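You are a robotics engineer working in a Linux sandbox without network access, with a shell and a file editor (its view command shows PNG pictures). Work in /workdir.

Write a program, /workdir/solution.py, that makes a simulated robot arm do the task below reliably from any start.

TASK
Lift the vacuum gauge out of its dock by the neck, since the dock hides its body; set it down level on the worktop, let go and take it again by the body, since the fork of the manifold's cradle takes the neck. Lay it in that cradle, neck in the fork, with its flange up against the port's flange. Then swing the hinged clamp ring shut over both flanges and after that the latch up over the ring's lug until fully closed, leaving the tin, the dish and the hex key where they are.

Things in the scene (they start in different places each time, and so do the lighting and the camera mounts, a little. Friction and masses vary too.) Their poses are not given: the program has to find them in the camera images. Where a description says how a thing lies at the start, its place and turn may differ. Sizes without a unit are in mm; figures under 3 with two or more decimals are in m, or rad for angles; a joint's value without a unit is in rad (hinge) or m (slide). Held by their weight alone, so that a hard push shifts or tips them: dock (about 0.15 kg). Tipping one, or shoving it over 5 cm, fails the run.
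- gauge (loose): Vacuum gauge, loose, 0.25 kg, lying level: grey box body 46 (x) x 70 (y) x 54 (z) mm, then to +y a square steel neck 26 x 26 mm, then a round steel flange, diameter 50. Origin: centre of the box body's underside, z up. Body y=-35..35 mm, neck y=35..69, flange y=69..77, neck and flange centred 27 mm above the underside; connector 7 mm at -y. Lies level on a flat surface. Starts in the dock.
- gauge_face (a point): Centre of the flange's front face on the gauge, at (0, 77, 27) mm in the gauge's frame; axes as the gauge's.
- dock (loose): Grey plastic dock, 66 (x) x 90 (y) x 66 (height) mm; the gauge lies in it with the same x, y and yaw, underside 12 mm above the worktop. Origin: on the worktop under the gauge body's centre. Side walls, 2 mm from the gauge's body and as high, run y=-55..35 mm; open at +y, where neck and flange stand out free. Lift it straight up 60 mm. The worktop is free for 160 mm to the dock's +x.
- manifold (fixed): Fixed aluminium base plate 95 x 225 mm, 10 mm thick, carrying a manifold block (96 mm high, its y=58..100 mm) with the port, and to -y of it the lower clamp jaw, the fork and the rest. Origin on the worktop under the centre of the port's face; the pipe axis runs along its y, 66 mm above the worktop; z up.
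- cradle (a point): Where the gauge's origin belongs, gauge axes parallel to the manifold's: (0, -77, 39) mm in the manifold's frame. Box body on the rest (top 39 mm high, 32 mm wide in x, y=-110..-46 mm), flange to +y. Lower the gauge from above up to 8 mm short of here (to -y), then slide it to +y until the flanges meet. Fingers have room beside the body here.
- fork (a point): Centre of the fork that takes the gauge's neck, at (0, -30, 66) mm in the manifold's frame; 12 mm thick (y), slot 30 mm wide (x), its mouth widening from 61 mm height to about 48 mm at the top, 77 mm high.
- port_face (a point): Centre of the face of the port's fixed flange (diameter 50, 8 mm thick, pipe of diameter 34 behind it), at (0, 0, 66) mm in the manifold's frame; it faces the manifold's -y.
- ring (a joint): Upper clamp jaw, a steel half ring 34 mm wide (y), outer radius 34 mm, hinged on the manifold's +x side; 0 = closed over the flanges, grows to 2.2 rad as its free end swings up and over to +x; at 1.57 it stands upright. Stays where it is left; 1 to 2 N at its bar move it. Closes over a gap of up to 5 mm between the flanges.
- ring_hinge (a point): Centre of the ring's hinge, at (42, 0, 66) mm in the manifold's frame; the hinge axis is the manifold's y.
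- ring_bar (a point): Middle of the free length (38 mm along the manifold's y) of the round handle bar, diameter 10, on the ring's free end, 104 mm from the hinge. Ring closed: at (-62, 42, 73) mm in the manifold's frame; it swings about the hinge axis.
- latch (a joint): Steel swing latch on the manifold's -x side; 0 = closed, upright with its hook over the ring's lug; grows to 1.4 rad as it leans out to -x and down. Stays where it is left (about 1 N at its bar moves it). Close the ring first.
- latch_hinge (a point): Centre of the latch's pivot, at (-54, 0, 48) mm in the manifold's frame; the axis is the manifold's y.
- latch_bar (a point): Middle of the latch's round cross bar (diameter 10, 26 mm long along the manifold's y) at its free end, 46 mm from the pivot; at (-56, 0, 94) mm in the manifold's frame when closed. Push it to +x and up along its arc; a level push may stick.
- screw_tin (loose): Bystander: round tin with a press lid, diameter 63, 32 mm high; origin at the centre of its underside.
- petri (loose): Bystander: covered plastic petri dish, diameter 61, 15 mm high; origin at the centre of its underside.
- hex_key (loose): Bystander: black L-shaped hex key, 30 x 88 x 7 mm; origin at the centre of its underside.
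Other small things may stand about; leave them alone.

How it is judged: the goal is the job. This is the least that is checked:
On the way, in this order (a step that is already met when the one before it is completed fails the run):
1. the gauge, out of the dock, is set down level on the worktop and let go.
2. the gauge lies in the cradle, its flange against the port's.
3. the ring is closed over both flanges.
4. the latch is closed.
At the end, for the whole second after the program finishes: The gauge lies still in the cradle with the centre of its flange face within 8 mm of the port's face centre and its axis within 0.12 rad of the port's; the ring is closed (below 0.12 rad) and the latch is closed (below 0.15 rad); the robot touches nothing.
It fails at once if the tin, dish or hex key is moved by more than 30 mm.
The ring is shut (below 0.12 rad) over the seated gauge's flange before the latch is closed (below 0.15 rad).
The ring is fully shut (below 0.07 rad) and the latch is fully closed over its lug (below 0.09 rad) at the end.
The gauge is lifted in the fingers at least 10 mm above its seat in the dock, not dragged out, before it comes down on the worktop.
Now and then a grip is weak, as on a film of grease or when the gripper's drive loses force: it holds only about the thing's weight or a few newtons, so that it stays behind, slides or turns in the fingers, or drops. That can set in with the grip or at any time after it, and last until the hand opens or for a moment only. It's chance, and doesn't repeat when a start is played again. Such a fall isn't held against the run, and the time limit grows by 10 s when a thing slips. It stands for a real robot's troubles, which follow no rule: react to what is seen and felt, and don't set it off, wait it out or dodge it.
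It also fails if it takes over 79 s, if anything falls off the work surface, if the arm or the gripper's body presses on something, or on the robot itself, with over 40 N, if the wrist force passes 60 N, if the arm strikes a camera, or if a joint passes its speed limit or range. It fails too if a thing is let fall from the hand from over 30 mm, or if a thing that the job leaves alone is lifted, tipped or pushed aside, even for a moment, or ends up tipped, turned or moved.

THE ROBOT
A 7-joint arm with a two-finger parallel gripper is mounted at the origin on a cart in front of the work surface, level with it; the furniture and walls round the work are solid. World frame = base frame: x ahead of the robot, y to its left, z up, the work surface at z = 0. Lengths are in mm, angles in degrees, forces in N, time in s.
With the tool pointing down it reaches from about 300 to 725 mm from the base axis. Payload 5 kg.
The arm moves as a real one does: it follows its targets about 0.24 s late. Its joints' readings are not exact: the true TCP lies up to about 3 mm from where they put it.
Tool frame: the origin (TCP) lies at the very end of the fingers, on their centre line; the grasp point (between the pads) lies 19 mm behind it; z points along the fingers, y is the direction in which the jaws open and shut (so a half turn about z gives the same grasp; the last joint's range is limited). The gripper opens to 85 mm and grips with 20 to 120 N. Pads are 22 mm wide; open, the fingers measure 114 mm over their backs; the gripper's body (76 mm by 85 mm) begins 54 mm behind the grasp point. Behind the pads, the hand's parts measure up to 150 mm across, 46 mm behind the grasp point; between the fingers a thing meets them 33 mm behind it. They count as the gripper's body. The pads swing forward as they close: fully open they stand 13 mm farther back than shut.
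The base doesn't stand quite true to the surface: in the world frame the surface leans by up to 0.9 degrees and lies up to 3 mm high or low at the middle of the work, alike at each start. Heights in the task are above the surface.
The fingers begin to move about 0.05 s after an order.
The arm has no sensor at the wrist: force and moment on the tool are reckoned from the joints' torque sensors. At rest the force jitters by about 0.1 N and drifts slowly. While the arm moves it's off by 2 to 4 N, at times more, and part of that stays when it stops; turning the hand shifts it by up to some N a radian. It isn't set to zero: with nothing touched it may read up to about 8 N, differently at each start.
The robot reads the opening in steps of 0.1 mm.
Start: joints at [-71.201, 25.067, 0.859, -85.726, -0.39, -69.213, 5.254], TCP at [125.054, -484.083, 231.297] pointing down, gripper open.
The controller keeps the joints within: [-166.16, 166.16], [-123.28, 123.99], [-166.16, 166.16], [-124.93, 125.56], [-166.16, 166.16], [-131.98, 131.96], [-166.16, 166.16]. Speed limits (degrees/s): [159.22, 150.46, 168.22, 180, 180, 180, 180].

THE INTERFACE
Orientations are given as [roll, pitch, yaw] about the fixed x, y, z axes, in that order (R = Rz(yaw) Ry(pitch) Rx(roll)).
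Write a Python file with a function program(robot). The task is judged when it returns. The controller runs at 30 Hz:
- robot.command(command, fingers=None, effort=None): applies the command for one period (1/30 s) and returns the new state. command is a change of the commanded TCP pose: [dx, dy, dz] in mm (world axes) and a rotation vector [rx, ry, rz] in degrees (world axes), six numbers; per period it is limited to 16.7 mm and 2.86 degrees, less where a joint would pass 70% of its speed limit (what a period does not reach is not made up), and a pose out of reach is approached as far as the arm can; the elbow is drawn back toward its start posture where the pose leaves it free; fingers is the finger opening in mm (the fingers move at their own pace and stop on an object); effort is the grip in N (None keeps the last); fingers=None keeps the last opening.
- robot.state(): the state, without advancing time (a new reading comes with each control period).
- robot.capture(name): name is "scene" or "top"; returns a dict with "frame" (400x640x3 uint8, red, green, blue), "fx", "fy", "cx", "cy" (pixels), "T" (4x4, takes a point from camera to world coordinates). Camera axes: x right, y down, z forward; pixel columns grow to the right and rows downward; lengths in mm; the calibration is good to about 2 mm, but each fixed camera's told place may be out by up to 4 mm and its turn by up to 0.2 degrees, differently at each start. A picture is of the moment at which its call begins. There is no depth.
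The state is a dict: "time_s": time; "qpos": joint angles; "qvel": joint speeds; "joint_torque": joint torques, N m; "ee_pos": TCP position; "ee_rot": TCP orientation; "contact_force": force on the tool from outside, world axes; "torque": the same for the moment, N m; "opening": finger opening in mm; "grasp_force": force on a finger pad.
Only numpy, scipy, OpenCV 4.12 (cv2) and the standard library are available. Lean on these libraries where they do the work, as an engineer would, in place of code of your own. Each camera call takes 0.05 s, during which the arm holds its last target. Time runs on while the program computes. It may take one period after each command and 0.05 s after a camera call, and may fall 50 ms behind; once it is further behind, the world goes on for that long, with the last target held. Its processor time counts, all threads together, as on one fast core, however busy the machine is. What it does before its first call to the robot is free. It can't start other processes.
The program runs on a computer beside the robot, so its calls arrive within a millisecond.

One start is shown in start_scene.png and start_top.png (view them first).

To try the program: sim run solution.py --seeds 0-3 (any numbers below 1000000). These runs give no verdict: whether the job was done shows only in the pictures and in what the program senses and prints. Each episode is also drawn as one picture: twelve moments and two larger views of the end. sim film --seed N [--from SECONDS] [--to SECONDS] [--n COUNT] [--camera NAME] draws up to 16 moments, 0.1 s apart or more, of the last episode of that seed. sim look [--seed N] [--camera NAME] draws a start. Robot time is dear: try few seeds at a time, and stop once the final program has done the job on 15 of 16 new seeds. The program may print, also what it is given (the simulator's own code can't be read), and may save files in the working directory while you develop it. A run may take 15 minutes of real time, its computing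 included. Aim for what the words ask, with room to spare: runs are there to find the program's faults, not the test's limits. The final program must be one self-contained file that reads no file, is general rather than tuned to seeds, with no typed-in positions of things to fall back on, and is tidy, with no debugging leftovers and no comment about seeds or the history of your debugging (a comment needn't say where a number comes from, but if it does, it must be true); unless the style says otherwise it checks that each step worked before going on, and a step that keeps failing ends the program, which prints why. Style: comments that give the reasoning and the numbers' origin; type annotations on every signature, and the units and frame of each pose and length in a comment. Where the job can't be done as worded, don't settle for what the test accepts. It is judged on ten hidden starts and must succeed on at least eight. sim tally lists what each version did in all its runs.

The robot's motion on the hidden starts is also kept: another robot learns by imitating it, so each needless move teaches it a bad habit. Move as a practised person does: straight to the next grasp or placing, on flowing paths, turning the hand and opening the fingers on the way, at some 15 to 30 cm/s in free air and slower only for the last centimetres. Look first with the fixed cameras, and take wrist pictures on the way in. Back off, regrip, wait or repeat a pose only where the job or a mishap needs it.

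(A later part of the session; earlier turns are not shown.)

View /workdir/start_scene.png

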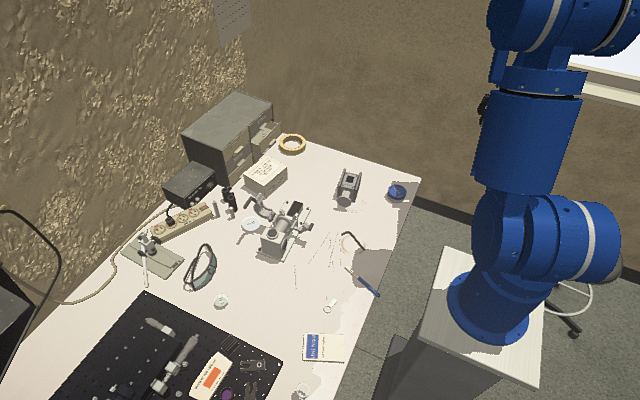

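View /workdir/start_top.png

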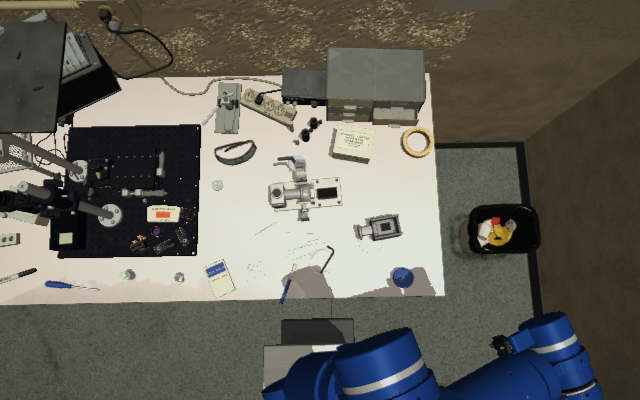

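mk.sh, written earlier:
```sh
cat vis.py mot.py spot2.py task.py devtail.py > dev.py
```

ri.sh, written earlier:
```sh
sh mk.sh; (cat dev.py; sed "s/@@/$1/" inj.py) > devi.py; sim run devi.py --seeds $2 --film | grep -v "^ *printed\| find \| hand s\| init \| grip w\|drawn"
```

```bash
cd /workdir; wc -l vis.py mot.py spot2.py task.py; cat mot.py; cat task.py
```

```bash
cd /workdir; cat vis.py spot2.py; cat mk.sh devtail.py inj2.py ri.sh inj.py
```

```text
  388 vis.py
  176 mot.py
   53 spot2.py
  449 task.py
 1066 total


# ------------------------------------------------------------------ the arm

PERIOD = 1 / 30       # s
FAST = 270.0          # mm/s in free air
SLOW = 10.0           # mm/s where a contact may come early: a rigid one gave 2 to 5 N per mm/s, and 60 N is the limit
CREEP = 5.0           # mm/s into a contact that is meant
REACH = 725.0         # mm from the base axis with the tool pointing down
ACCELERATION = 800.0  # mm/s^2, along the path and across it
LEVER = 200.0         # mm of path that one radian counts for: FAST then stays below the 86 deg/s allowed
POINT_DOWN = pose(rotvec=(0, 0, -np.pi / 2)) @ pose(rotvec=(np.pi, 0, 0))  # tool down, jaws along x


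class Mishap(Exception):
    """A step did not work."""


class Blocked(Mishap):
    """The hand ran into something."""


@dataclass
class Via:
    """A point of a path: the TCP's world pose, and how to get there."""
    tool: Pose
    speed: float = FAST           # mm/s on the way here
    blend: float = 0.0            # the corner here is rounded from this far before to as far after it, mm
    fingers: float | None = None  # opening ordered on setting out for here, mm


def coordinates(tool: Pose) -> np.ndarray:
    """World position (mm) and heading and tilts (rad times LEVER) of a tool pose.

    The heading is kept in -90..270 degrees, which is about the range that the last joint covers.
    """
    angles = Rotation.from_matrix(tool[:3, :3] @ POINT_DOWN[:3, :3].T).as_euler("ZYX")
    angles[0] = (angles[0] + np.pi / 2) % (2 * np.pi) - np.pi / 2
    return np.r_[tool[:3, 3], angles * LEVER]


def timed_path(start: np.ndarray, vias: list[Via]) -> tuple[np.ndarray, np.ndarray, np.ndarray]:
    """Times (s), coordinates and via numbers along straight lines with rounded corners, from rest to rest."""
    knots = [start] + [coordinates(via.tool) for via in vias]
    lengths = np.linalg.norm(np.diff(knots, axis=0), axis=1) + 1e-9
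    blends = np.array([0.0] + [via.blend for via in vias[:-1]] + [0.0])
    share = np.minimum(1, lengths / (blends[:-1] + blends[1:] + 1e-9))
    points, legs = [start[None]], [[0]]
    for i, length in enumerate(lengths):
        entry = knots[i + 1] - (knots[i + 1] - knots[i]) * blends[i + 1] * share[i] / length
        here = points[-1][-1]
        points.append(np.linspace(here, entry, int(2 * np.linalg.norm(entry - here)) + 3)[1:])
        legs.append([i] * len(points[-1]))
        if blends[i + 1]:
            leave = knots[i + 1] + (knots[i + 2] - knots[i + 1]) * blends[i + 1] * share[i + 1] / lengths[i + 1]
            u = np.linspace(0, 1, int(3 * blends[i + 1]) + 3)[1:, None]
            points.append((1 - u) ** 2 * entry + 2 * u * (1 - u) * knots[i + 1] + u ** 2 * leave)
            legs.append(i + (u[:, 0] > 0.5))
    points, legs = np.vstack(points), np.concatenate(legs)
    distinct = np.r_[True, np.linalg.norm(np.diff(points, axis=0), axis=1) > 1e-6]
    points, legs = points[distinct], legs[distinct]
    steps = np.linalg.norm(np.diff(points, axis=0), axis=1)
    bends = np.linalg.norm(np.diff(np.diff(points, axis=0) / steps[:, None], axis=0), axis=1) / steps[1:]
    squared = np.array([via.speed for via in vias])[legs] ** 2
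    squared[1:-1] = np.minimum(squared[1:-1], ACCELERATION / (bends + 1e-9))
    squared[[0, -1]] = 1e-3
    gain = 2 * ACCELERATION * np.r_[0, np.cumsum(steps)]  # what the squared speed can gain up to each point
    squared = np.minimum(np.minimum.accumulate(squared - gain) + gain,
                         np.minimum.accumulate((squared + gain)[::-1])[::-1] - gain)
    speeds = np.sqrt(squared.clip(1e-3))
    return np.r_[0, np.cumsum(2 * steps / (speeds[1:] + speeds[:-1]))], points, legs


class Arm:
    """Drives the robot along paths and keeps track of the force on the tool.

    Its world is the one that the scene camera sees. That camera's told pose and the joints' readings are
    each some mm out, but all that matters is their difference, `offset`, found by looking at the hand.
    """

    def __init__(self, robot: Any) -> None:
        self.robot = robot
        self.state = robot.state()
        self.offset = np.zeros(3)   # the TCP as the scene camera sees it, less the TCP as reported, mm
        self.applied = np.zeros(3)  # as much of the offset as has been blended into the commands, mm
        self.target = coordinates(self.tool)
        self.forces = [self.state["contact_force"]]  # N, world axes, one per period

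    @property
    def tool(self) -> Pose:
        """The TCP's world pose."""
        turn = Rotation.from_euler("xyz", self.state["ee_rot"], degrees=True)
        return pose(self.state["ee_pos"] + self.offset, turn.as_rotvec())

    @property
    def time(self) -> float:
        return self.robot.state()["time_s"]

    def look(self, camera: str) -> View:
        self.state = self.robot.state()
        return View(self.robot.capture(camera))

    def distance(self, goal: Pose) -> float:
        """How far (mm) the TCP is from a world pose."""
        return float(np.linalg.norm((self.tool - goal)[:3, 3]))

    def step(self, target: np.ndarray | None = None, fingers: float | None = None,
             effort: float | None = None) -> None:
        """One period toward `target` (coordinates), or holding still."""
        target = self.target if target is None else target
        old, new = (Rotation.from_euler("ZYX", q[3:] / LEVER) for q in (self.target, target))
        change = np.r_[target[:3] - self.target[:3], (new * old.inv()).as_rotvec(degrees=True)]
        share = 1 / max(1, np.linalg.norm(change[:3]) / 15, np.linalg.norm(change[3:]) / 2.8)
        trim = (self.offset - self.applied).clip(-0.7, 0.7)
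        self.state = self.robot.command(change * share - np.r_[trim, 0, 0, 0], fingers, effort)
        self.target = self.target + (target - self.target) * share
        self.applied = self.applied + trim
        self.forces.append(self.state["contact_force"])

    def push(self) -> Vec:
        """Force (N, world axes) that has come up in the last 0.4 s; the reading's own error changes more slowly."""
        return self.forces[-1] - np.median(self.forces[-15:][:5], axis=0)

    def halt(self, away: Vec | float = 0.0) -> None:
        """Stop at once: drop the lead that the target has on the arm, and ease off by `away` (mm, world)."""
        self.step(np.r_[self.tool[:3, 3] + away, self.target[3:]])

    def follow(self, vias: list[Via], *watchers: Callable[[], bool]) -> bool:
        """Send the target through the vias; True if a watcher, asked after each period, ended it early.

        The arm itself arrives about 0.25 s later. After a picture the lost time is made up gradually.
        """
        times, points, legs = timed_path(self.target, vias)
        begun, along = self.time, 0.0
        while along < times[-1]:
            along = min(self.time - begun + PERIOD, along + 1.4 * PERIOD)
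            leg = legs[min(np.searchsorted(times, along), len(legs) - 1)]
            self.step(np.array([np.interp(along, times, column) for column in points.T]), vias[leg].fingers)
            if any(watcher() for watcher in watchers):
                return True
            push = self.push()
            if min(np.linalg.norm(push), np.linalg.norm(self.forces[-1])) > 25:
                self.back_off(push / np.linalg.norm(push), 3)
                raise Blocked(f"the hand ran into something at {self.tool[:3, 3].round()} mm")
        return False

    def back_off(self, direction: Vec, distance: float) -> None:
        """Come `distance` mm off a contact. The joints' friction holds them until the target is some 8 mm away."""
        goal = np.r_[self.tool[:3, 3] + distance * direction, self.target[3:]]
        for extra in [8] * 2 + [0] * 14:
            self.step(goal + np.r_[extra * direction, 0, 0, 0])

    def arrive(self, within: float) -> None:
        """Let the arm catch up with its target to `within` mm."""
        for _ in range(24):
            if np.linalg.norm(coordinates(self.tool) - self.target) < within:
                return
            self.step()

    def grip(self, effort: float) -> float:
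        """Close the fingers with `effort` N; the opening (mm) at which they stop."""
        # The pads swing forward as they close; an arm that is still sinking would add to their push.
        target = self.target.copy()
        target[2] = max(target[2], self.tool[2, 3])
        openings = []
        while len(openings) < 6 or (np.ptp(openings[-3:]) > 0.25 and len(openings) < 40):
            self.step(target, 0.0, effort)
            openings.append(self.state["opening"])
        return openings[-1]

    def release(self, opening: float) -> None:
        """Open the fingers to `opening` mm."""
        for _ in range(30):
            self.step(fingers=opening)
            if self.state["opening"] > opening - 6:
                return


# ------------------------------------------------------------------ the job

# Tool poses in the gauge's frame, jaws across the gauge. The 22 mm pads fit the middle of the 34 mm neck.
# On the body they sit toward the heavy flange end, and high enough for the links to clear the dock beside it.
NECK_GRASP = pose((0, 52, 18)) @ POINT_DOWN
BODY_GRASP = pose((0, 5, 21)) @ POINT_DOWN
NECK_WIDTH, BODY_WIDTH = 26.0, 46.0  # mm
EFFORT = 40.0        # N; at 20 to 25 N the gauge sagged in the fingers in some runs
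CARRY = 105.0        # mm above the worktop for the gauge's underside: over dock, fork and latch
HAND_BIAS = 1.5      # mm; the fitted hand lies this much to +x of where contacts with fork and latch put the fingers
GOOD_MATCH = 0.42    # agreement of edges below which a thing counts as not seen
LOOKOUT = pose((290, -390, 200)) @ POINT_DOWN  # world; with the hand here the arm hides the work from neither camera
ATTEMPTS = 4


def raised(where: Pose, height: float) -> Pose:
    """A pose moved up by `height` mm in its parent frame."""
    return pose(height * UP) @ where


def hiding(solids: list[Solid], by: Pose) -> list[Solid]:
    """The solids moved into another thing's frame, to be drawn only as what hides that thing."""
    return [replace(solid.moved(by), albedo=HIDES) for solid in solids]


class Job:
    """The steps of the task, with what is known of the scene. Poses are in the world as the scene camera sees it."""

    def __init__(self, robot: Any) -> None:
        self.arm = Arm(robot)
        self.top_shift = np.zeros(3)    # where the scene camera sees a thing, less where the top camera does, mm
        self.grasp: Pose | None = None  # the tool in the gauge's frame while the gauge is held
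        self.sound = np.zeros(2)        # opening (mm) and pad force (N) when that grip closed
        self.slipped = False            # whether that grip has been felt to slip
        self.crowded = False            # whether something unknown seems to stand beside the gauge's body
        top, scene = self.look_from_top(), self.arm.look("scene")
        self.manifold, manifold_from_top = self.find("manifold", top, scene, MANIFOLD, MANIFOLD_MARKS, pose())
        self.gauge, gauge_from_top = self.find("gauge", top, scene, DOCKED_GAUGE, DOCKED_GAUGE, SEAT)
        self.dock = self.gauge @ inv(SEAT)
        sights = [(top, manifold_from_top), (scene, self.manifold)]
        self.ring, self.latch = RING.angle(sights), LATCH.angle(sights)
        self.top_shift = (self.gauge - gauge_from_top)[:3, 3]
        self.arm.offset = self.top_shift / 2  # until the hand is seen, each camera is trusted alike
        top.from_world = top.from_world @ pose(-self.top_shift)
        self.spot = free_spot(top, scene, self.dock, self.manifold)
        note("init", m=self.manifold, g=self.gauge, off=self.arm.offset, ring=self.ring, latch=self.latch, spot=self.spot)

    # ---- looking

    def look_from_top(self) -> View:
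        """A picture from the top camera, brought into line with the scene camera."""
        view = self.arm.look("top")
        view.from_world = view.from_world @ pose(-self.top_shift)
        return view

    @staticmethod
    def find(name: str, top: View, scene: View, solids: list[Solid], marks: list[Solid],
             rest: Pose) -> tuple[Pose, Pose]:
        """A level thing's world pose by the scene camera and by the top camera, which is the surer of its heading."""
        top_score, from_top = search(top, solids, marks, rest)
        scene_score, seen = locate(scene, solids, from_top, 6)
        note("find", s=[top_score, scene_score])
        if top_score + scene_score < 2 * GOOD_MATCH:
            raise Mishap(f"the {name} is not to be seen")
        return seen @ pose(rotvec=(0, 0, 0.65 * yaw_of(inv(seen) @ from_top))), from_top

    def sight_hand(self) -> None:
        """Measure the arm's offset in a picture of the hand. It changes by some 3 mm from dock to manifold."""
        arm = self.arm
        view = arm.look("scene")
        solids = hand(arm.state["opening"])
        if self.grasp is not None:
            solids += [part.moved(inv(self.grasp)) for part in GAUGE]
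        score, shift = match(view, draw(view, solids, arm.tool), 3)
        seen = shifted(view, arm.tool, shift)
        seen = refine(view, solids, seen, level_freedoms(seen)[:2], 3)
        note("hand", s=score, d=(seen - arm.tool)[:2, 3] - (HAND_BIAS, 0))
        if score > GOOD_MATCH:
            arm.offset = arm.offset + (seen - arm.tool)[:3, 3] - (HAND_BIAS, 0, 0)

    def once_near(self, goal: Pose, distance: float, action: Callable[[], None]) -> Callable[[], bool]:
        """A watcher that runs `action` in passing, when the TCP first comes within `distance` mm of `goal`."""
        pending = [action]

        def watcher() -> bool:
            if pending and self.arm.distance(goal) < distance:
                pending.pop()()
            return False
        return watcher

    def see_in_cradle(self, scene: View) -> Pose | None:
        """The gauge's pose relative to its seated pose, if it lies on the cradle's rest."""
        seated = self.manifold @ CRADLE
        solids = (GAUGE + hiding(MANIFOLD_FRONT, inv(CRADLE))
                  + hiding(hand(self.arm.state["opening"]), inv(seated) @ self.arm.tool))
        score, seen = locate(scene, solids, seated, 3, 4)
        note("cradle", s=score, d=inv(seated) @ seen)
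        off = inv(seated) @ seen
        return off if score > 0.5 and abs(off[0, 3]) < 6 and abs(yaw_of(off)) < 0.15 else None

    def check_seated(self) -> None:
        """The flanges must meet: a gap of 3 mm is too much, as the picture is good to about 1 mm."""
        off = self.see_in_cradle(self.arm.look("scene"))
        if off is None or off[1, 3] < -2:
            self.arm.halt()
            raise Mishap("the gauge is not up against the port")

    # ---- holding the gauge

    def close_on(self, grasp: Pose, width: float) -> None:
        """Close the fingers, which have been sent to `grasp` on the gauge, and check that they stop at `width` mm."""
< truncated lines 295-341 >
...    raise Mishap("the grip slipped")
        return self.carry([], goal, speed, beyond, *watchers)

    def set_down(self, route: list[Via], place: Pose) -> bool:
        """Set the gauge down at world pose `place` and let go; True if it touched just where it should."""
        arm = self.arm
        down = place @ self.grasp

        def landed() -> bool:
            # A gauge that hangs askew touches early and softly: go on until it has been pressed level.
            if arm.distance(down) < 2:
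                return arm.push()[2] > 4
            return arm.distance(down) < 70 and arm.push()[2] > 2 and arm.forces[-1][2] > 20

        felt = self.carry(route, raised(down, 1.5), 170, [Via(raised(down, -5), CREEP)], landed)
        early = (arm.tool - down)[2, 3]
        note("touch", felt=felt, early=early)
        arm.halt(UP)
        self.let_go()
        self.gauge, self.crowded = place, False
        return felt and abs(early) < 2.5 and not self.slipped

    def let_go(self) -> None:
        """Open to 9 mm from each side of the body."""
        self.arm.release(BODY_WIDTH + 18)
        self.grasp = None

    # ---- the steps

    def reach_for(self, grasp: Pose, opening: float) -> None:
        """Come down on the gauge from above, fingers `opening` mm apart, correcting the aim on the way in."""
        goal = self.gauge @ grasp
        above = goal @ pose((0, 0, -125))
        if self.arm.distance(above) < 100:
            above[2, 3] = min(above[2, 3], self.arm.target[2])
        self.arm.follow([Via(above, blend=70, fingers=opening), Via(goal @ pose((0, 0, -25)), 200), Via(goal, 100)],
                        self.once_near(goal, 150, self.sight_hand))

    def move_by_neck(self, grasp: Pose) -> None:
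        """Lift the gauge by its neck, straight up until it is clear of the dock, and set it down on the free spot."""
        # At the dock the fingers open wider than it is, so that a bad aim cannot land one on its wall.
        self.reach_for(grasp, 76 if self.docked() else NECK_WIDTH + 18)
        self.close_on(grasp, NECK_WIDTH)
        route = [Via(raised(self.gauge @ self.grasp, 90), 160, blend=22),
                 Via(raised(self.spot @ self.grasp, 100), blend=32)]
        if not self.set_down(route, self.spot):
            raise Mishap("the gauge moved in the fingers")

    def lay_in_cradle(self) -> None:
        """Lower the gauge, held by its body, into the cradle: a little short of the port, and just off the rest."""
        arm = self.arm
        short = self.manifold @ CRADLE @ pose((0, -3.5, 1.5))
        # The way in is from -y, where nothing is higher than the fork. From beside the ring, go over that too.
        x, y, _ = apply(inv(self.manifold), self.gauge[:3, 3])
        height = CARRY if y < -120 or (x < -60 and y < 0) else 200
        over = raised(short, CARRY - 40)
        route = [Via(raised(self.gauge @ self.grasp, height), blend=55),
                 Via(raised(over @ pose((0, -45, 0)) @ self.grasp, height - CARRY), blend=40),
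                 Via(raised(over @ self.grasp, -4), blend=22)]
        goal = short @ self.grasp
        sight = self.once_near(route[1].tool, 55, self.sight_hand)
        if self.carry(route, goal, 70, [], sight, lambda: arm.distance(goal) < 52 and arm.push()[2] > 6):
            early = (arm.tool - goal)[2, 3]
            note("early", early=early)
            arm.back_off(UP, 1.5)
            if early > 6:
                raise Mishap(f"the gauge caught {early:.0f} mm above the cradle")

    def slide_home(self) -> None:
        """Slide the held gauge along the cradle until its flange is felt to meet the port's, and let go."""
        arm, axes = self.arm, self.manifold[:3, :3]
        free = np.median(arm.forces[-5:], axis=0)
        home = self.manifold @ CRADLE @ pose((0, 8, 0)) @ self.grasp
        home[2, 3] = arm.target[2]

        def met() -> bool:
            force = (arm.forces[-1] - free) @ axes
            return -force[1] > 5 + 0.4 * (abs(force[0]) + abs(force[2]))  # more than rubbing can explain

        felt = arm.follow([Via(home, 8)], met)
        note("seat", felt=felt, d=inv(self.manifold @ CRADLE) @ arm.tool @ inv(self.grasp), f=(arm.forces[-1] - free) @ axes)
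        arm.halt(-0.5 * axes[:, 1])
        self.let_go()

    def pusher(self, tip: Vec, unturned: float = 0.0) -> Pose:
        """World pose of the tool with its shut fingertips at `tip` (manifold's frame, mm).

        The jaws lie along the bars, `unturned` rad short of that on the way there; the fingers then show
        a flat side 11 mm from the TCP and a flat end 22 mm wide. Near the limit of reach the hand leans
        outward, which brings the wrist, about 330 mm up, nearer to the base.
        """
        place = self.manifold @ pose(tip)
        lean = max(0.0, (np.linalg.norm(place[:2, 3]) - (REACH - 35)) / 330)
        return place @ pose(rotvec=(0, -lean, 0)) @ pose(rotvec=(0, 0, np.pi / 2 - unturned)) @ POINT_DOWN

    def press(self, vias: list[Via], shut: Vec, direction: Vec, *watchers: Callable[[], bool]) -> bool:
        """Follow the vias, then creep on past `shut`; True if the part's stop is felt within 2.5 mm short of it.

        `shut` (the fingertips with the part closed, mm) and `direction` are in the manifold's frame.
        """
        arm, along = self.arm, self.manifold[:3, :3] @ direction
        end = self.pusher(shut)
        vias = [*vias, Via(self.pusher(shut - 4 * direction), 35), Via(self.pusher(shut + 7 * direction), 6)]
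        try:
            felt = arm.follow(vias, lambda: arm.distance(end) < 9 and -arm.push() @ along > 4.5, *watchers)
        except Blocked as why:
            print(why)
            return False
        past = (arm.tool - end)[:3, 3] @ along
        note("press", felt=felt, past=past)
        arm.halt(-2 * along)
        return felt and past > -2.5

    def close_ring(self) -> bool:
        """Sweep the ring's bar over the top with the fingers' side, then ride it down with their ends.

        A pinch would tie the stiff arm to the bar's arc; a push leaves the bar free to slide.
        """
        bar, lie = RING.bar(self.ring), (0, 0, 5)  # the fingertips lie on the bar 5 mm above its axis
        clear = RING.hinge[1] + 126                # over the upright ring, whose bar's top is 109 mm above the hinge
        passing = self.pusher(np.array([bar[0], -45, clear]), 0.7)
        vias = [Via(raised(self.arm.tool, 62), blend=25), Via(passing, blend=50, fingers=0)]
        if self.ring > 0.85:
            vias += [Via(self.pusher(np.array([bar[0] + 35, bar[1], clear]), 0.1), blend=30),
                     Via(self.pusher(bar + (30, 0, -12 - 14 * max(self.ring - 1.5, 0))), 160, blend=10),
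                     Via(self.pusher(RING.bar(min(self.ring, 1.5)) + (16, 0, -11)), 120, blend=10)]
        else:
            vias += [Via(self.pusher(bar + (0, 0, 60)), blend=30)]
        # The bar is kept toward the leading edge at first, where it cannot escape behind the fingers.
        vias += [Via(self.pusher(RING.bar(angle) + lie + (6 * angle, 0, 0)), 130, blend=12)
                 for angle in np.linspace(np.clip(self.ring, 0.3, 0.85), 0.15, 6)]
        return self.press(vias, RING.bar(0) + lie, -UP, self.once_near(passing, 35, self.check_seated))

    def close_latch(self) -> bool:
        """Get behind the latch's bar and push it along its arc with the fingers' side.

        The wider the latch stands open, the lower the fingers start. They then rise about twice as fast as
        the bar, so that friction lifts it where a flatter push would jam. The pads' length limits the depth.
        """
        stroke = [LATCH.bar(angle) + (-16, 0, -min(7 + 22 * angle ** 2, 30))
                  for angle in np.linspace(max(self.latch, 0.3), 0.2, 6)]
        behind = stroke[0] + (-11, 0, -6)
        vias = [Via(self.pusher(RING.bar(0) + (-6, 0, 18)), 100, blend=8),
                Via(self.pusher(np.array([behind[0] - 4, 38, 88])), blend=20), Via(self.pusher(behind), 150, blend=6),
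                *[Via(self.pusher(tip), 60, blend=4) for tip in stroke]]
        return self.press(vias, LATCH.bar(0) + (-16, 0, -7), np.array([1.0, 0, 0]))

    def step_back(self) -> None:
        """Take the fingers off the clamp, out of the scene camera's way, and read both angles."""
        tip = apply(inv(self.manifold), self.arm.tool[:3, 3])
        self.arm.follow([Via(self.pusher(tip + (-14, 0, 8)), 100, blend=10),
                         Via(self.pusher(np.array([-110, -25, 150])))])
        self.arm.arrive(10)
        sights = [(self.arm.look("scene"), self.manifold)]
        self.ring, self.latch = RING.angle(sights), LATCH.angle(sights)
        note("angles", ring=self.ring, latch=self.latch)

    # ---- mishaps

    def recover(self) -> None:
        """Empty the hand, rise, and find where the gauge lies now."""
        arm = self.arm
        try:
            if self.grasp is not None:
                self.put_back()
        except Mishap as why:
            if self.grasp is not None:
                raise
            print(f"{why}; looking for it")
        arm.follow([Via(raised(arm.tool, max(150 - arm.tool[2, 3], 1)), fingers=BODY_WIDTH + 18)])
        arm.arrive(10)
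        if self.see_where_expected(arm.look("scene")):
            return
        arm.follow([Via(raised(arm.tool, max(200 - arm.tool[2, 3], 1)), blend=25), Via(LOOKOUT)])
        arm.arrive(30)
        top, scene = self.look_from_top(), arm.look("scene")
        if not self.see_where_expected(scene):
            self.see_anywhere(top, scene)

    def put_back(self) -> None:
        """Set the held gauge down where it came from if it has hardly left, or else on the free spot."""
        arm, taken_at = self.arm, self.gauge @ self.grasp
        self.slipped = True  # whatever went wrong, its place in the fingers is in doubt
        if self.level() and self.over(taken_at) and arm.distance(taken_at) < (40 if self.docked() else CARRY + 10):
            self.set_down([], self.gauge)
        else:
            above = raised(self.spot @ self.grasp, CARRY)
            up = raised(arm.tool, max(above[2, 3] - arm.tool[2, 3], 0))
            self.set_down([Via(up, 120, blend=15), Via(above, blend=40)], self.spot)

    def see_where_expected(self, scene: View) -> bool:
        """Look for the gauge in the cradle, and about where it last lay."""
        off = self.see_in_cradle(scene)
        if off is not None:
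            self.gauge = self.manifold @ CRADLE @ pose((0, off[1, 3], 0))
            return True
        in_front = hiding(hand(self.arm.state["opening"]), inv(self.gauge) @ self.arm.tool)
        docked = self.docked()
        _, seen = locate(scene, (DOCKED_GAUGE if docked else GAUGE) + in_front, self.gauge, 5, 8)
        if docked:  # an empty dock must not pass for a full one
            in_front += hiding(DOCK[:2], inv(SEAT))
        score = match(scene, draw(scene, GAUGE + in_front, seen), 0)[0]
        note("expected", s=score, d=inv(self.gauge) @ seen)
        if score < 0.6:
            return False
        self.gauge = seen
        if docked:
            self.dock = seen @ inv(SEAT)
        return True

    def see_anywhere(self, top: View, scene: View) -> None:
        """Find a fallen gauge that lies the right way up, the dock that it may have shoved, and a new free spot."""
        seen, from_top = self.find("gauge, lying the right way up,", top, scene, GAUGE, GAUGE, pose())
        if np.linalg.norm((seen - from_top)[:3, 3]) > 4:
            # The cameras disagree about where it would be on the worktop: one of its ends lies on something.
            def fit(pitch: float) -> tuple[float, Pose]:
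                low_end = pose((0, -35 if pitch > 0 else 77, 0))
                guess = from_top @ low_end @ pose(rotvec=(pitch, 0, 0)) @ inv(low_end)
                top_score, above = locate(top, GAUGE, guess, 5, 4)
                scene_score, aslant = locate(scene, GAUGE, above, 3, 3)
                return top_score + scene_score - 0.02 * np.linalg.norm((aslant - above)[:3, 3]), above

            seen = max(map(fit, np.radians(np.arange(-30, 43, 6))), key=lambda item: item[0])[1]
        self.gauge = seen
        self.dock = locate(top, DOCK, self.dock, 12)[1]
        self.spot = free_spot(top, scene, self.dock, self.manifold)
        beside = grid((-62, 62), (-12, 22), 3) + (0, 0, 27)  # where the fingers come down, at half the body's height
        strength = np.linalg.norm(edges(top.sample(apply(self.gauge, beside))), axis=-1)
        self.crowded = bool((strength[np.abs(beside[..., 0]) > 42] > 0.5).any())
        note("found", g=self.gauge, dock=self.dock, spot=self.spot, crowded=self.crowded)

    # ---- all of it

    def docked(self) -> bool:
        """Whether the gauge last lay in the dock."""
        return bool(np.linalg.norm((self.gauge - self.dock @ SEAT)[:3, 3]) < 20)

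    def level(self) -> bool:
        """Whether the gauge last lay within 4 degrees of level."""
        return bool(self.gauge[2, 2] > np.cos(np.radians(4)))

    def seat_gauge(self) -> None:
        """Bring the gauge from wherever it lies to the port."""
        # A fallen gauge may point where the last joint cannot follow; half a turn gives the same grasp.
        turn = pose(rotvec=(0, 0, np.pi if yaw_of(self.gauge) < -1 else 0))
        body = BODY_GRASP @ turn
        in_cradle = np.linalg.norm((self.gauge - self.manifold @ CRADLE)[:3, 3]) < 20
        on_worktop_alone = not (self.crowded or not self.level() or taken(
            apply(self.gauge, grid((-50, 50), (-10, 20), 5)), self.dock, self.manifold).any())
        if in_cradle or on_worktop_alone:
            self.reach_for(body, BODY_WIDTH + 18)
        else:
            self.move_by_neck(NECK_GRASP @ turn)
            self.arm.follow([Via(self.gauge @ body, 150)])  # the opened fingers pass back along the gauge
        self.close_on(body, BODY_WIDTH)
        if in_cradle:
            self.arm.back_off(UP, 1.5)
        else:
            self.lay_in_cradle()
        self.slide_home()

    def run(self) -> None:
        """Do the job, starting over from what the cameras show when a step fails."""
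        for attempt in range(1, ATTEMPTS + 1):
            try:
                self.seat_gauge()
                ring_shut = self.close_ring()
                break
            except Mishap as why:
                if attempt == ATTEMPTS:
                    raise
                print(f"{why}; trying again")
                self.recover()
        if not ring_shut:
            self.step_back()
            if not self.close_ring():
                raise Mishap("the ring does not shut")
        for _ in range(2):
            latch_shut = self.close_latch()
            self.step_back()
            if latch_shut and self.latch < 0.2:
                return
        raise Mishap("the latch does not shut")


def program(robot: Any) -> None:
    try:
        Job(robot).run()
    except Mishap as why:
        print(f"Stopped: {why}.")
```

```text
from __future__ import annotations

from dataclasses import dataclass, replace
from typing import Any, Callable, Sequence

import cv2
import numpy as np
from scipy.spatial.transform import Rotation

cv2.setNumThreads(1)

Vec = np.ndarray   # a point or direction, mm
Pose = np.ndarray  # 4x4, takes a point (mm) from a thing's frame to its parent's (the world unless said)
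UP = np.array([0.0, 0.0, 1.0])


# ------------------------------------------------------------------ poses

def pose(xyz: Sequence[float] = (0, 0, 0), rotvec: Sequence[float] = (0, 0, 0)) -> Pose:
    """Pose from a position (mm) and a rotation vector (rad), both in the parent frame."""
    out = np.eye(4)
    out[:3, :3] = cv2.Rodrigues(np.array(rotvec, float))[0]
    out[:3, 3] = xyz
    return out


def apply(frame: Pose, points: Sequence[float] | np.ndarray) -> np.ndarray:
    """Points (mm) given in `frame`, expressed in its parent."""
    return np.asarray(points, float) @ frame[:3, :3].T + frame[:3, 3]


def inv(frame: Pose) -> Pose:
    return np.linalg.inv(frame)


def yaw_of(frame: Pose) -> float:
    """Heading (rad) of a frame, taken from its y axis, which is the long axis of every thing here."""
    return float(np.arctan2(-frame[0, 1], frame[1, 1]))


# The worktop in the world frame. Its lean is the same at each start; these figures are a plane
# through points touched with the fingertips (2.5 mm high at x = 550, y = 0).
WORKTOP = pose((0, 0, 5.3), (0.0037, 0.0053, 0))
WORK_AREA = np.array([(340, -430), (740, 350)])  # world x, y corners of the worktop within reach, mm


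def on_worktop(x: float, y: float, yaw: float, height: float = 0.0) -> Pose:
    """World pose of a level thing at world x, y (mm), `height` mm above the worktop, turned by yaw (rad)."""
    return WORKTOP @ pose((x, y, height), (0, 0, yaw))


# ------------------------------------------------------------------ shapes

@dataclass(frozen=True)
class Solid:
    """A convex prism in its thing's frame (mm). Faces of one group are taken to look equally bright."""
    corners: np.ndarray
    faces: list[np.ndarray]
    normals: np.ndarray
    groups: np.ndarray
    albedo: float  # brightness beside the worktop's; below 0 for a thing that only hides others

    def moved(self, by: Pose) -> Solid:
        return replace(self, corners=apply(by, self.corners), normals=self.normals @ by[:3, :3].T)


def prism(outline: np.ndarray, axis: int, ends: tuple[float, float], albedo: float) -> Solid:
    """Convex outline (mm, counter-clockwise in the two other axes) drawn out along `axis` between `ends`."""
    n = len(outline)
    corners = np.vstack([np.insert(outline, axis, end, axis=1) for end in ends])
    edges = np.roll(outline, -1, axis=0) - outline
    sides = np.insert(edges[:, ::-1] * (1, -1), axis, 0.0, axis=1)
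    normals = np.vstack([sides / np.linalg.norm(sides, axis=1)[:, None], -np.eye(3)[axis], np.eye(3)[axis]])
    faces = [np.array([i, (i + 1) % n, (i + 1) % n + n, i + n]) for i in range(n)]
    groups = np.r_[np.arange(n) // max(n // 8, 1), 8, 9]
    return Solid(corners, faces + [np.arange(n), np.arange(n) + n], normals, groups, albedo)


def box(x: tuple[float, float], y: tuple[float, float], z: tuple[float, float], albedo: float) -> Solid:
    """Box from its extents, mm."""
    return prism(np.array([(x[0], y[0]), (x[1], y[0]), (x[1], y[1]), (x[0], y[1])], float), 2, z, albedo)


def bevelled(x: tuple[float, float], y: tuple[float, float], z: tuple[float, float], albedo: float) -> Solid:
    """Box from its extents (mm) whose two upper edges along y are bevelled by 2.5 mm."""
    outline = [(x[0], z[0]), (x[1], z[0]), (x[1], z[1] - 2.5), (x[1] - 2.5, z[1]), (x[0] + 2.5, z[1]),
               (x[0], z[1] - 2.5)]
    return prism(np.array(outline), 1, y, albedo)


def rod(axis: int, centre: tuple[float, float], radius: float, ends: tuple[float, float], albedo: float) -> Solid:
    """Cylinder along `axis`, its centre given in the two other axes, mm."""
    angles = np.linspace(0, 2 * np.pi, 16, endpoint=False)
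    return prism(np.c_[np.cos(angles), np.sin(angles)] * radius + centre, axis, ends, albedo)


# Sizes are the task's; what it leaves out (display, screws, cap, widths) and the shades were
# measured in camera pictures. Each list is in the frame that the task gives for the thing.
STEEL, ALUMINIUM, CASE, PLASTIC, DARK, BLACK, HIDES = 0.92, 1.0, 0.68, 0.58, 0.38, 0.17, -1.0
GAUGE = [
    bevelled((-23, 23), (-35, 35), (0, 54), CASE),
    box((-11.5, 11.5), (-21.5, 8), (53, 54.3), BLACK),
    box((-13, 13), (35, 69), (14, 40), STEEL),
    rod(1, (0, 27), 25, (69, 77), STEEL),
]
DOCK = [
    bevelled((-33, -25), (-55, 35), (0, 66), PLASTIC),
    bevelled((25, 33), (-55, 35), (0, 66), PLASTIC),
    box((-25, 25), (-55, -49), (0, 48), PLASTIC),
    box((-25, 25), (-49, 35), (0, 12), DARK),
]
MANIFOLD = [
    box((-40, 55), (-124, 101), (0, 10), ALUMINIUM),                          # base plate
    *[rod(2, at, 4.5, (10, 11), DARK)                                         # its screws
      for at in ((-32.5, -50), (45.5, -50), (-29, -115), (45, -115), (45, 89.5))],
    box((-30.5, 30.5), (58, 100), (10, 96), ALUMINIUM),                       # block
    rod(2, (0, 79), 16.5, (96, 105), STEEL),                                  # collar and cap on it
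    rod(2, (0, 79), 12.5, (105, 109), DARK),
    rod(0, (79, 66), 17.5, (-37, -30.5), DARK),                               # blank on its side
    rod(1, (0, 66), 17, (8, 58), STEEL),                                      # pipe
    rod(1, (0, 66), 25, (0, 8), STEEL),                                       # port flange
    box((-15, 15), (-109, -47), (10, 33), ALUMINIUM),                         # rest
    box((-16, 16), (-110, -46), (33, 39), BLACK),
    box((-28, 28), (-36, -24), (10, 49), ALUMINIUM),                          # fork
    box((-28, -16), (-36, -24), (49, 77), ALUMINIUM),
    box((16, 28), (-36, -24), (49, 77), ALUMINIUM),
    box((-30, 30), (-17, 17), (10, 45), PLASTIC),                             # lower jaw
    box((-34, -27), (-17, 17), (57, 66), STEEL),
    box((27, 34), (-17, 17), (57, 66), STEEL),
]
MANIFOLD_MARKS = [box((-40, 55), (-124, -30), (0, 10), ALUMINIUM), *MANIFOLD[1:5], *MANIFOLD[12:15]]
MANIFOLD_FRONT = [*MANIFOLD[6:12], *MANIFOLD[15:17]]
SEAT = pose((0, 0, 12))        # the gauge in the dock's frame
CRADLE = pose((0, -77, 39))    # the seated gauge in the manifold's frame
DOCKED_GAUGE = GAUGE + [part.moved(inv(SEAT)) for part in DOCK]  # both in the gauge's frame


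def hand(opening: float) -> list[Solid]:
    """The gripper and the wrist in the tool frame, with the fingers `opening` mm apart.

    Each finger is a four-bar linkage, worked out here in the y-z plane as complex numbers (y + iz, mm).
    The sizes are those of a common 85 mm linkage gripper, adjusted to match camera pictures.
    """
    def link(a: complex, b: complex, thickness: float, width: float) -> Solid:
        along = (b - a) / abs(b - a) * thickness / 2
        ends = np.array([a - along * (0.7 + 1j), b + along * (0.7 - 1j), b + along * (0.7 + 1j), a - along * (0.7 - 1j)])
        return prism(np.c_[ends.real, ends.imag], 0, (-width / 2, width / 2), BLACK)

    pad = opening / 2
    swing = np.arcsin((pad - 5.7) / 57.5)
    inner, outer = 13.2 - 101.7j, 30.6 - 107.7j
    joint = inner + 57.5j * np.exp(-1j * swing)
    heel, knuckle = joint + 18 - 5.5j, outer + (31.5 - 3.8j) * np.exp(1j * (0.7 - swing))
    top, tip = joint.imag + 6, joint.imag + 44.5
    finger = [link(inner, joint, 5, 32), link(joint, heel, 7, 18), link(heel, knuckle, 10, 24),
              link(outer, knuckle, 6, 14), box((-11, 11), (pad, pad + 7), (top, tip), DARK),
              prism(np.array([(pad + 7, top), (pad + 13, top), (pad + 9, tip), (pad + 7, tip)]), 0, (-11, 11), BLACK)]
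    return [*finger, *[part.moved(pose(rotvec=(0, 0, np.pi))) for part in finger],
            box((-20, 20), (-25, 25), (-102, -82), BLACK), rod(2, (0, 0), 37, (-176, -102), BLACK),
            rod(2, (0, 0), 31, (-196, -176), STEEL), rod(2, (0, 0), 31, (-210, -196), DARK),
            rod(2, (0, 0), 33, (-280, -210), HIDES)]


# ------------------------------------------------------------------ pictures

BLUR = 0.7  # px; smooths the pictures' jagged edges, so that they shift evenly with the pose
FINE = 4    # drawn points per pixel and axis


class View:
    """One picture in grey, with its camera."""

    def __init__(self, shot: dict[str, Any]) -> None:
        self.grey = cv2.GaussianBlur(shot["frame"].astype(np.float32).mean(axis=2), (0, 0), BLUR)
        self.focal = np.array([shot["fx"], shot["fy"]])
        self.centre = np.array([shot["cx"], shot["cy"]])
        self.from_world = inv(np.asarray(shot["T"], float))

    def pixels(self, points: np.ndarray) -> np.ndarray:
        """Column and row of points (mm) in the camera's frame."""
        return points[..., :2] / points[..., 2:] * self.focal + self.centre

    def sample(self, points: np.ndarray) -> np.ndarray:
        """Brightness at a two-dimensional array of world points (mm)."""
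        at = self.pixels(apply(self.from_world, points)).astype(np.float32)
        return cv2.remap(self.grey, at, None, cv2.INTER_LINEAR, borderMode=cv2.BORDER_REPLICATE)


@dataclass
class Drawing:
    """How a thing should look in a window of a picture."""
    corner: np.ndarray  # the window's first column and row
    cover: np.ndarray   # rows x columns x face groups: each group's share of the pixel (group 0: worktop)
    shades: np.ndarray  # each group's expected brightness beside the worktop's
    used: np.ndarray    # pixels on or just beside the thing that nothing hides
    points: np.ndarray  # the surface point behind each pixel, thing's frame, mm

    def patch(self, view: View, margin: int | np.ndarray = 0) -> np.ndarray:
        """The same window of the real picture, `margin` pixels wider all round."""
        size = np.array(self.used.shape[::-1])
        return cv2.getRectSubPix(view.grey, tuple(size + 2 * margin), tuple(self.corner + (size - 1) / 2))


def draw(view: View, solids: list[Solid], where: Pose) -> Drawing:
    """Draw the solids at world pose `where` with a depth buffer."""
    to_camera = view.from_world @ where
    corners = [apply(to_camera, solid.corners) for solid in solids]
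    outline = view.pixels(np.vstack([c for c, solid in zip(corners, solids) if solid.albedo >= 0]))
    corner = np.floor(outline.min(axis=0)).astype(int) - 4
    size = np.ceil(outline.max(axis=0)).astype(int) + 5 - corner
    rays = [(((np.arange(size[k] * FINE) + 0.5) / FINE - 0.5 + corner[k] - view.centre[k]) / view.focal[k])
            .astype(np.float32) for k in (0, 1)]
    label = np.zeros(size[::-1] * FINE, np.int32)
    nearness = np.zeros(label.shape, np.float32)  # 1 / depth
    shades = np.ones(10 * len(solids) + 1)
    for index, (solid, points) in enumerate(zip(solids, corners)):
        fine = (view.pixels(points) - corner + 0.5) * FINE - 0.5
        low = np.maximum(np.floor(fine.min(axis=0)).astype(int), 0)
        high = np.minimum(np.ceil(fine.max(axis=0)).astype(int) + 1, size * FINE)
        if (high <= low).any():
            continue
        normals = solid.normals @ to_camera[:3, :3].T
        offsets = (normals * points[[face[0] for face in solid.faces]]).sum(axis=1)
        face_at = np.full((high - low)[::-1], -1, np.int32)
        sixteenths = np.round((fine - low) * 16).astype(np.int32)
        for k in np.flatnonzero(offsets < 0):
            cv2.fillConvexPoly(face_at, sixteenths[solid.faces[k]], int(k), shift=4)
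        plane = (normals / np.minimum(offsets, -1e-3)[:, None]).astype(np.float32).T
        near = (plane[0][face_at] * rays[0][low[0]:high[0]] + plane[1][face_at] * rays[1][low[1]:high[1], None]
                + plane[2][face_at]).clip(max=1 / points[:, 2].min())
        window = np.s_[low[1]:high[1], low[0]:high[0]]
        front = (face_at >= 0) & (near > nearness[window])
        nearness[window][front] = near[front]
        groups = 1 + 10 * index + solid.groups
        label[window][front] = groups[face_at[front]]
        # The light comes from above: upright faces are about half as bright as level ones.
        shades[groups] = solid.albedo * (0.52 + 0.48 * (solid.normals @ where[2, :3]).clip(0))
    shown = np.bincount(label.ravel(), minlength=len(shades)) > 0
    label, shades = (np.cumsum(shown) - 1)[label], shades[shown]
    pixel = (np.arange(label.shape[0]) // FINE * size[0])[:, None] + np.arange(label.shape[1]) // FINE
    cover = np.bincount((pixel * len(shades) + label).ravel(), minlength=size.prod() * len(shades))
    cover = cover.reshape(size[1], size[0], -1).astype(np.float32) / FINE ** 2
    own = (cover[..., 1:] @ (shades[1:] >= 0) > 0).astype(np.uint8)
    hidden = (cover @ (shades < 0) > 0).astype(np.uint8)
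    used = cv2.dilate(own, np.ones((5, 5))) > cv2.dilate(hidden, np.ones((3, 3)))
    # An outline moves with the nearer of the surfaces that meet there.
    near = cv2.dilate(nearness[FINE // 2::FINE, FINE // 2::FINE], np.ones((3, 3)))
    depth = 1 / np.where(near > 0, near, cv2.dilate(near, np.ones((7, 7))).clip(1e-4))
    columns, rows = np.meshgrid(*[ray.reshape(-1, FINE).mean(axis=1) for ray in rays])
    points = apply(inv(to_camera), np.dstack([columns * depth, rows * depth, depth]))
    cover = cv2.GaussianBlur(cover, (5, 5), BLUR).reshape(cover.shape)
    return Drawing(corner, cover, shades.clip(0), used, points)


def slopes(image: np.ndarray) -> np.ndarray:
    """Brightness change per pixel along columns and rows, stacked on a new last axis."""
    return np.stack(np.gradient(image, axis=(1, 0)), axis=-1)


def edges(image: np.ndarray) -> np.ndarray:
    """Slopes of the log brightness, strong ones capped: much the same in light and in shadow."""
    slope = slopes(np.log(image + 25))
    return (slope / (np.linalg.norm(slope, axis=-1, keepdims=True) + 0.06)).astype(np.float32)


def match(view: View, drawing: Drawing, margin: int | np.ndarray, blur: float = 0.01) -> tuple[float, np.ndarray]:
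    """Best agreement of edges (1 = perfect) within `margin` pixels, and the shift (px) that gives it.

    Some `blur` (px) lets a drawing match that was made for a slightly different turn or viewpoint.
    """
    expected = cv2.GaussianBlur(edges(200 * drawing.cover @ drawing.shades), (0, 0), blur) * drawing.used[..., None]
    seen = cv2.GaussianBlur(edges(drawing.patch(view, margin)), (0, 0), blur)
    power = cv2.matchTemplate((seen ** 2).sum(axis=-1), drawing.used.astype(np.float32), cv2.TM_CCORR)
    scores = cv2.matchTemplate(seen, expected, cv2.TM_CCORR) / np.sqrt((power + 5) * ((expected ** 2).sum() + 5))
    _, best, _, at = cv2.minMaxLoc(scores)
    return best, np.array(at) - margin


def shifted(view: View, where: Pose, shift: np.ndarray) -> Pose:
    """World pose moved parallel to the worktop so that its picture moves by `shift` pixels."""
    pixel = view.pixels(apply(view.from_world, where[:3, 3])) + shift
    camera, normal = inv(view.from_world), WORKTOP[:3, 2]
    ray = camera[:3, :3] @ np.r_[(pixel - view.centre) / view.focal, 1]
    to_camera = camera[:3, 3] - where[:3, 3]
    return pose(to_camera - ray * (to_camera @ normal) / (ray @ normal)) @ where


def refine(view: View, solids: list[Solid], where: Pose, freedoms: np.ndarray, rounds: int) -> Pose:
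    """Gauss-Newton fit of the drawn thing to the picture, to a fraction of a pixel.

    `freedoms` has one row per motion allowed: a shift (mm) and a rotation (rad) in the thing's frame.
    Each face's brightness is fitted along with the pose, since the light varies. Slopes are compared,
    not brightness, so that a shadow spoils only the pixels along its edge, and those are weighted down.
    """
    for _ in range(rounds):
        drawing = draw(view, solids, where)
        used = drawing.used
        seen = slopes(drawing.patch(view))[used].ravel()
        faces = slopes(drawing.cover)[used].transpose(0, 2, 1).reshape(len(seen), -1)
        nominal = faces @ drawing.shades
        prior = drawing.shades * np.sqrt((seen @ seen) / (nominal @ nominal + 1e-6))
        to_camera = view.from_world @ where
        points = drawing.points[used]
        rest = view.pixels(apply(to_camera, points))
        flow = np.zeros((*used.shape, len(freedoms), 2))
        flow[used] = np.stack([view.pixels(apply(to_camera @ pose(f[:3], f[3:]), points)) - rest
                               for f in freedoms], axis=1)
        shades, weights = prior, np.ones(len(seen))
        for _ in range(3):
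            change = -np.einsum("rck,rcfk->rcf", slopes(drawing.cover @ shades), flow)
            motion = slopes(change)[used].transpose(0, 2, 1).reshape(len(seen), -1)
            design = np.hstack([faces, motion]).astype(np.float32)
            stiffness = np.r_[np.full(len(prior), 0.05), np.full(len(freedoms), 20.0)]
            weighted = design.T * weights.astype(np.float32)
            answer = np.linalg.solve(weighted @ design + np.diag(stiffness),
                                     weighted @ seen + stiffness * np.r_[prior, np.zeros(len(freedoms))])
            shades, step = answer[:len(prior)], answer[len(prior):]
            weights = 1 / (1 + ((seen - design @ answer) / 6) ** 2)
        twist = step @ freedoms
        where = where @ pose(twist[:3], twist[3:])
        if np.abs(step).max() < 0.25:
            break
    return where


def level_freedoms(where: Pose) -> np.ndarray:
    """Sliding (1 mm) and turning (0.02 rad, about 1 mm at a thing's end) on a level support."""
    x, y, z = where[:3, :3]
    return np.array([np.r_[x, 0, 0, 0], np.r_[y, 0, 0, 0], np.r_[0, 0, 0, 0.02 * z]])


def locate(view: View, solids: list[Solid], guess: Pose, margin: int, rounds: int = 5) -> tuple[float, Pose]:
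    """Agreement and world pose of a thing that lies within `margin` pixels of `guess`, at the same height."""
    where = shifted(view, guess, match(view, draw(view, solids, guess), margin)[1])
    where = refine(view, solids, where, level_freedoms(where), rounds)
    return match(view, draw(view, solids, where), 0)[0], where


def search(view: View, solids: list[Solid], marks: list[Solid], rest: Pose) -> tuple[float, Pose]:
    """Agreement and world pose of a thing that lies anywhere in the work area, turned any way.

    `rest` is its pose on a level support. `marks` are the parts used for the first sweep, which is drawn
    for the middle of the area only: parts of one height keep their look from place to place.
    """
    middle, corners = WORK_AREA.mean(axis=0), np.c_[WORK_AREA, (0, 0)]
    margin = np.abs(np.diff(view.pixels(apply(view.from_world, corners)), axis=0))[0].astype(int) // 2

    def best(parts: list[Solid], guesses: list[Pose], reach: int | np.ndarray, keep: int) -> list[Pose]:
        found = [(*match(view, draw(view, parts, guess), reach, 0.8), guess) for guess in guesses]
        found.sort(key=lambda item: -item[0])
        return [shifted(view, guess, shift) for _, shift, guess in found[:keep]]

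    guesses = [on_worktop(*middle, yaw) @ rest for yaw in np.radians(np.arange(0, 360, 12))]
    guesses = best(solids, best(marks, guesses, margin, 6), 4, 2)
    return max((locate(view, solids, guess, 2, 6) for guess in guesses), key=lambda item: item[0])


@dataclass(frozen=True)
class Swing:
    """A hinged part with a dark bar of diameter 10 along y; lengths in mm in the manifold's frame."""
    hinge: tuple[float, float]  # x, z
    shut: tuple[float, float]   # x, z of the bar when the part is closed
    span: tuple[float, float]   # the bar's ends along y
    sense: int                  # +1 if opening turns it about +y
    limit: float                # fully open, rad

    def bar(self, angle: float | np.ndarray) -> np.ndarray:
        """Middle of the bar at one or more angles (rad)."""
        arm = complex(*np.subtract(self.shut, self.hinge)) * np.exp(-1j * self.sense * np.asarray(angle))
        return np.stack([self.hinge[0] + arm.real, 0 * arm.real + np.mean(self.span), self.hinge[1] + arm.imag], -1)

    def angle(self, sights: list[tuple[View, Pose]]) -> float:
        """Angle (rad) at which the bar shows darkest, given pictures and the manifold's world pose in each."""
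        angles = np.arange(-0.1, self.limit + 0.1, 0.005)
        along = np.outer(np.linspace(-0.4, 0.4, 9) * np.ptp(self.span), (0, 1, 0))
        total = np.zeros(len(angles))
        for view, manifold in sights:
            axis = apply(manifold, self.bar(angles)[:, None] + along)
            across = np.cross(axis - inv(view.from_world)[:3, 3], manifold[:3, 1])
            across /= np.linalg.norm(across, axis=-1, keepdims=True)
            left, on_left, on_right, right = (np.log(view.sample(axis + k * across) + 25) for k in (-8, -2, 2, 8))
            steps = np.tanh(2 * np.stack([left - on_left, right - on_right]))
            total += (steps.min(axis=0) + steps.mean(axis=0)).mean(axis=1)
        return float(angles[total.argmax()])


RING = Swing(hinge=(42, 66), shut=(-62, 73), span=(23, 61), sense=1, limit=2.2)
LATCH = Swing(hinge=(-54, 48), shut=(-56, 94), span=(-13, 13), sense=-1, limit=1.4)


# ------------------------------------------------------------------ room on the worktop

def grid(x: tuple[float, float], y: tuple[float, float], step: float) -> np.ndarray:
    """Rows x columns of points (mm) at z = 0 that cover a rectangle."""
    xs, ys = np.meshgrid(*[np.arange(low, high + step / 2, step) for low, high in (x, y)])
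    return np.dstack([xs, ys, 0 * xs])


def inside(points: np.ndarray, frame: Pose, x: tuple[float, float], y: tuple[float, float]) -> np.ndarray:
    """Which world points lie over a rectangle (mm) of the frame."""
    local = apply(inv(frame), points)
    return (local[..., 0] > x[0]) & (local[..., 0] < x[1]) & (local[..., 1] > y[0]) & (local[..., 1] < y[1])


def taken(points: np.ndarray, dock: Pose, manifold: Pose) -> np.ndarray:
    """Which world points lie within 3 mm of the dock, of the manifold's plate, or of where ring and latch swing."""
    return (inside(points, dock, (-36, 36), (-58, 38)) | inside(points, manifold, (-43, 58), (-127, 104))
            | inside(points, manifold, (-125, 140), (-45, 104)))


def free_spot(top: View, scene: View, dock: Pose, manifold: Pose) -> Pose:
    """World pose near the dock, and turned like it, with room to set the gauge down and regrip it.

    The dock's +x side is preferred, but it may be out of reach, or the manifold or other things may
    stand too near for the opened hand. The two views must have been brought into line with each other.
    """
    step = 3
    cells = grid((-240, 240), (-150, 270), step)  # the dock's frame
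    ground = apply(dock, cells)
    # Any edge in the picture may be a thing. Where the task promises room, an edge that both cameras
    # see in the same place on the worktop is taken for a shadow or a stain, and counts for little.
    above, aslant = (edges(view.sample(ground)) for view in (top, scene))
    strength = np.linalg.norm(above, axis=-1)
    shared = cv2.dilate((above * aslant).sum(axis=-1) / (strength + 1e-6), np.ones((3, 3)))
    clutter = (strength > 0.5) * np.where((shared > 0.25) & inside(ground, dock, (0, 160), (-55, 90)), 0.03, 1.0)
    clutter[inside(ground, dock, (-52, 55), (-80, 96)) | inside(ground, manifold, (-50, 65), (-135, 110))] = 0

    def overlap(image: np.ndarray, hand_half_width: float) -> np.ndarray:
        """For each cell, the sum of `image` under the gauge and the hand with the gauge's origin there."""
        around = grid((-90, 90), (-90, 90), step)
        room = (inside(around, pose(), (-32, 32), (-52, 86))
                | inside(around, pose(), (-hand_half_width, hand_half_width), (-18, 75)))
        return cv2.filter2D(image.astype(np.float32), -1, room.astype(np.float32))

    reach = np.maximum(*[np.linalg.norm(apply(dock, cells + (0, y, 0))[..., :2], axis=-1) for y in (0, 52)])
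    onward = np.linalg.norm(ground - apply(manifold, CRADLE[:3, 3]), axis=-1)
    # The cost is in mm of travel. The half-open fingers need 58 mm each side; unknown things get 20 mm more.
    cost = (np.linalg.norm(cells, axis=-1) + 0.4 * onward + 60 * (cells[..., 0] < 90) + 20 * (reach - REACH).clip(0)
            + 100 * overlap(taken(ground, dock, manifold), 58) + 15 * overlap(clutter, 78))
    cost[~inside(cells, pose(), (-150, 150), (-60, 180))] = np.inf
    return dock @ pose(cells[np.unravel_index(cost.argmin(), cost.shape)])
cat vis.py mot.py spot2.py task.py devtail.py > dev.py


import pickle, os, time as _t
_log = None
def note(tag, **kw):
    def f(v):
        if isinstance(v, np.ndarray) and v.shape == (4, 4):
            return str(np.round(np.r_[v[:3, 3], np.degrees(cv2.Rodrigues(v[:3, :3])[0].ravel())], 1).tolist())
        return str(np.round(np.array(v, float), 2).tolist()) if not isinstance(v, str) else v
    t = _R.r.state()['time_s']
    pickle.dump(('note', t, tag, kw), _log); _log.flush()
    if tag != 'watch': print('%.2f' % t, tag, ' '.join(k + '=' + f(v) for k, v in kw.items() if k not in ('expected', 'seen', 'grasp', 'ms', 'gs')))
class _Rob:
    def __init__(s, r): s.r = r
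    def state(s): return s.r.state()
    def command(s, c, fingers=None, effort=None):
        st = s.r.command(c, fingers, effort); pickle.dump(('cmd', c, fingers, st), _log); _log.flush(); return st
    def capture(s, n):
        st = s.r.state(); c = s.r.capture(n); pickle.dump(('cap', n, st, c), _log); _log.flush(); return c
_program = program
def program(robot):
    global _log, _R
    name = 'log/r%d_%d.pkl' % (_t.time() % 1e5, np.random.default_rng().integers(1000)); _log = open(name, 'wb'); print(name)
    _R = _Rob(robot); _program(_R)


MODE = "@@"
_once = set()
def once(k):
    if k in _once or k not in MODE: return False
    _once.add(k); print("fault", k); return True
_sh, _pr, _co, _rf = Job.slide_home, Job.press, Job.close_on, Job.reach_for
def sh(s):
    if once("A"): s.arm.follow([Via(s.manifold @ CRADLE @ pose((0, -5, 1.5)) @ s.grasp, 8)]); s.let_go()
    else: _sh(s)
def pr(s, vias, shut, d, *w):
    if (d[2] < 0 and once("B")) or (d[0] > 0 and once("C")):
        s.arm.follow(vias[:-3], *w); s.arm.arrive(2); return False
    return _pr(s, vias, shut, d, *w)
def co(s, g, w):
    _co(s, g, w)
    if w > 40 and once("D"): s.grasp = raised(s.grasp, -5)
def rf(s, g, o):
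    if once("E"): g = pose((0, 10, 0)) @ g
    elif once("F"): g = pose((0, -10, 0)) @ g
    _rf(s, g, o)
Job.slide_home, Job.press, Job.close_on, Job.reach_for = sh, pr, co, rf
sh mk.sh; (cat dev.py; sed "s/@@/$1/" inj.py) > devi.py; sim run devi.py --seeds $2 --film | grep -v "^ *printed\| find \| hand s\| init \| grip w\|drawn"


INJ = @@
class _Inj(_Rob):
    fired = None
    def command(s, c, fingers=None, effort=None):
        st = s.r.state()
        if fingers is not None: s.f = fingers
        phase, delay, width, dur = s.plan
        if s.fired is None and abs(st['opening'] - phase) < 2 and st['grasp_force'] > 20: s.fired = st['time_s'] + delay
        if s.fired is not None and s.fired <= st['time_s'] < s.fired + dur:
            if not hasattr(s, 'w'): s.w = st['opening']; print('inject', round(st['time_s'], 2), st['ee_pos'].round())
            fingers = max(s.w + width, s.f)
        elif hasattr(s, 'w') and fingers is None: fingers = s.f
        return _Rob.command(s, c, fingers, effort)
def program(robot):
    global _log, _R
    name = 'log/i%d_%d.pkl' % (_t.time() % 1e5, np.random.default_rng().integers(1000)); _log = open(name, 'wb')
    _R = _Inj(robot); _R.plan = INJ[np.random.default_rng().integers(len(INJ))]; print(name, _R.plan); _program(_R)
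```

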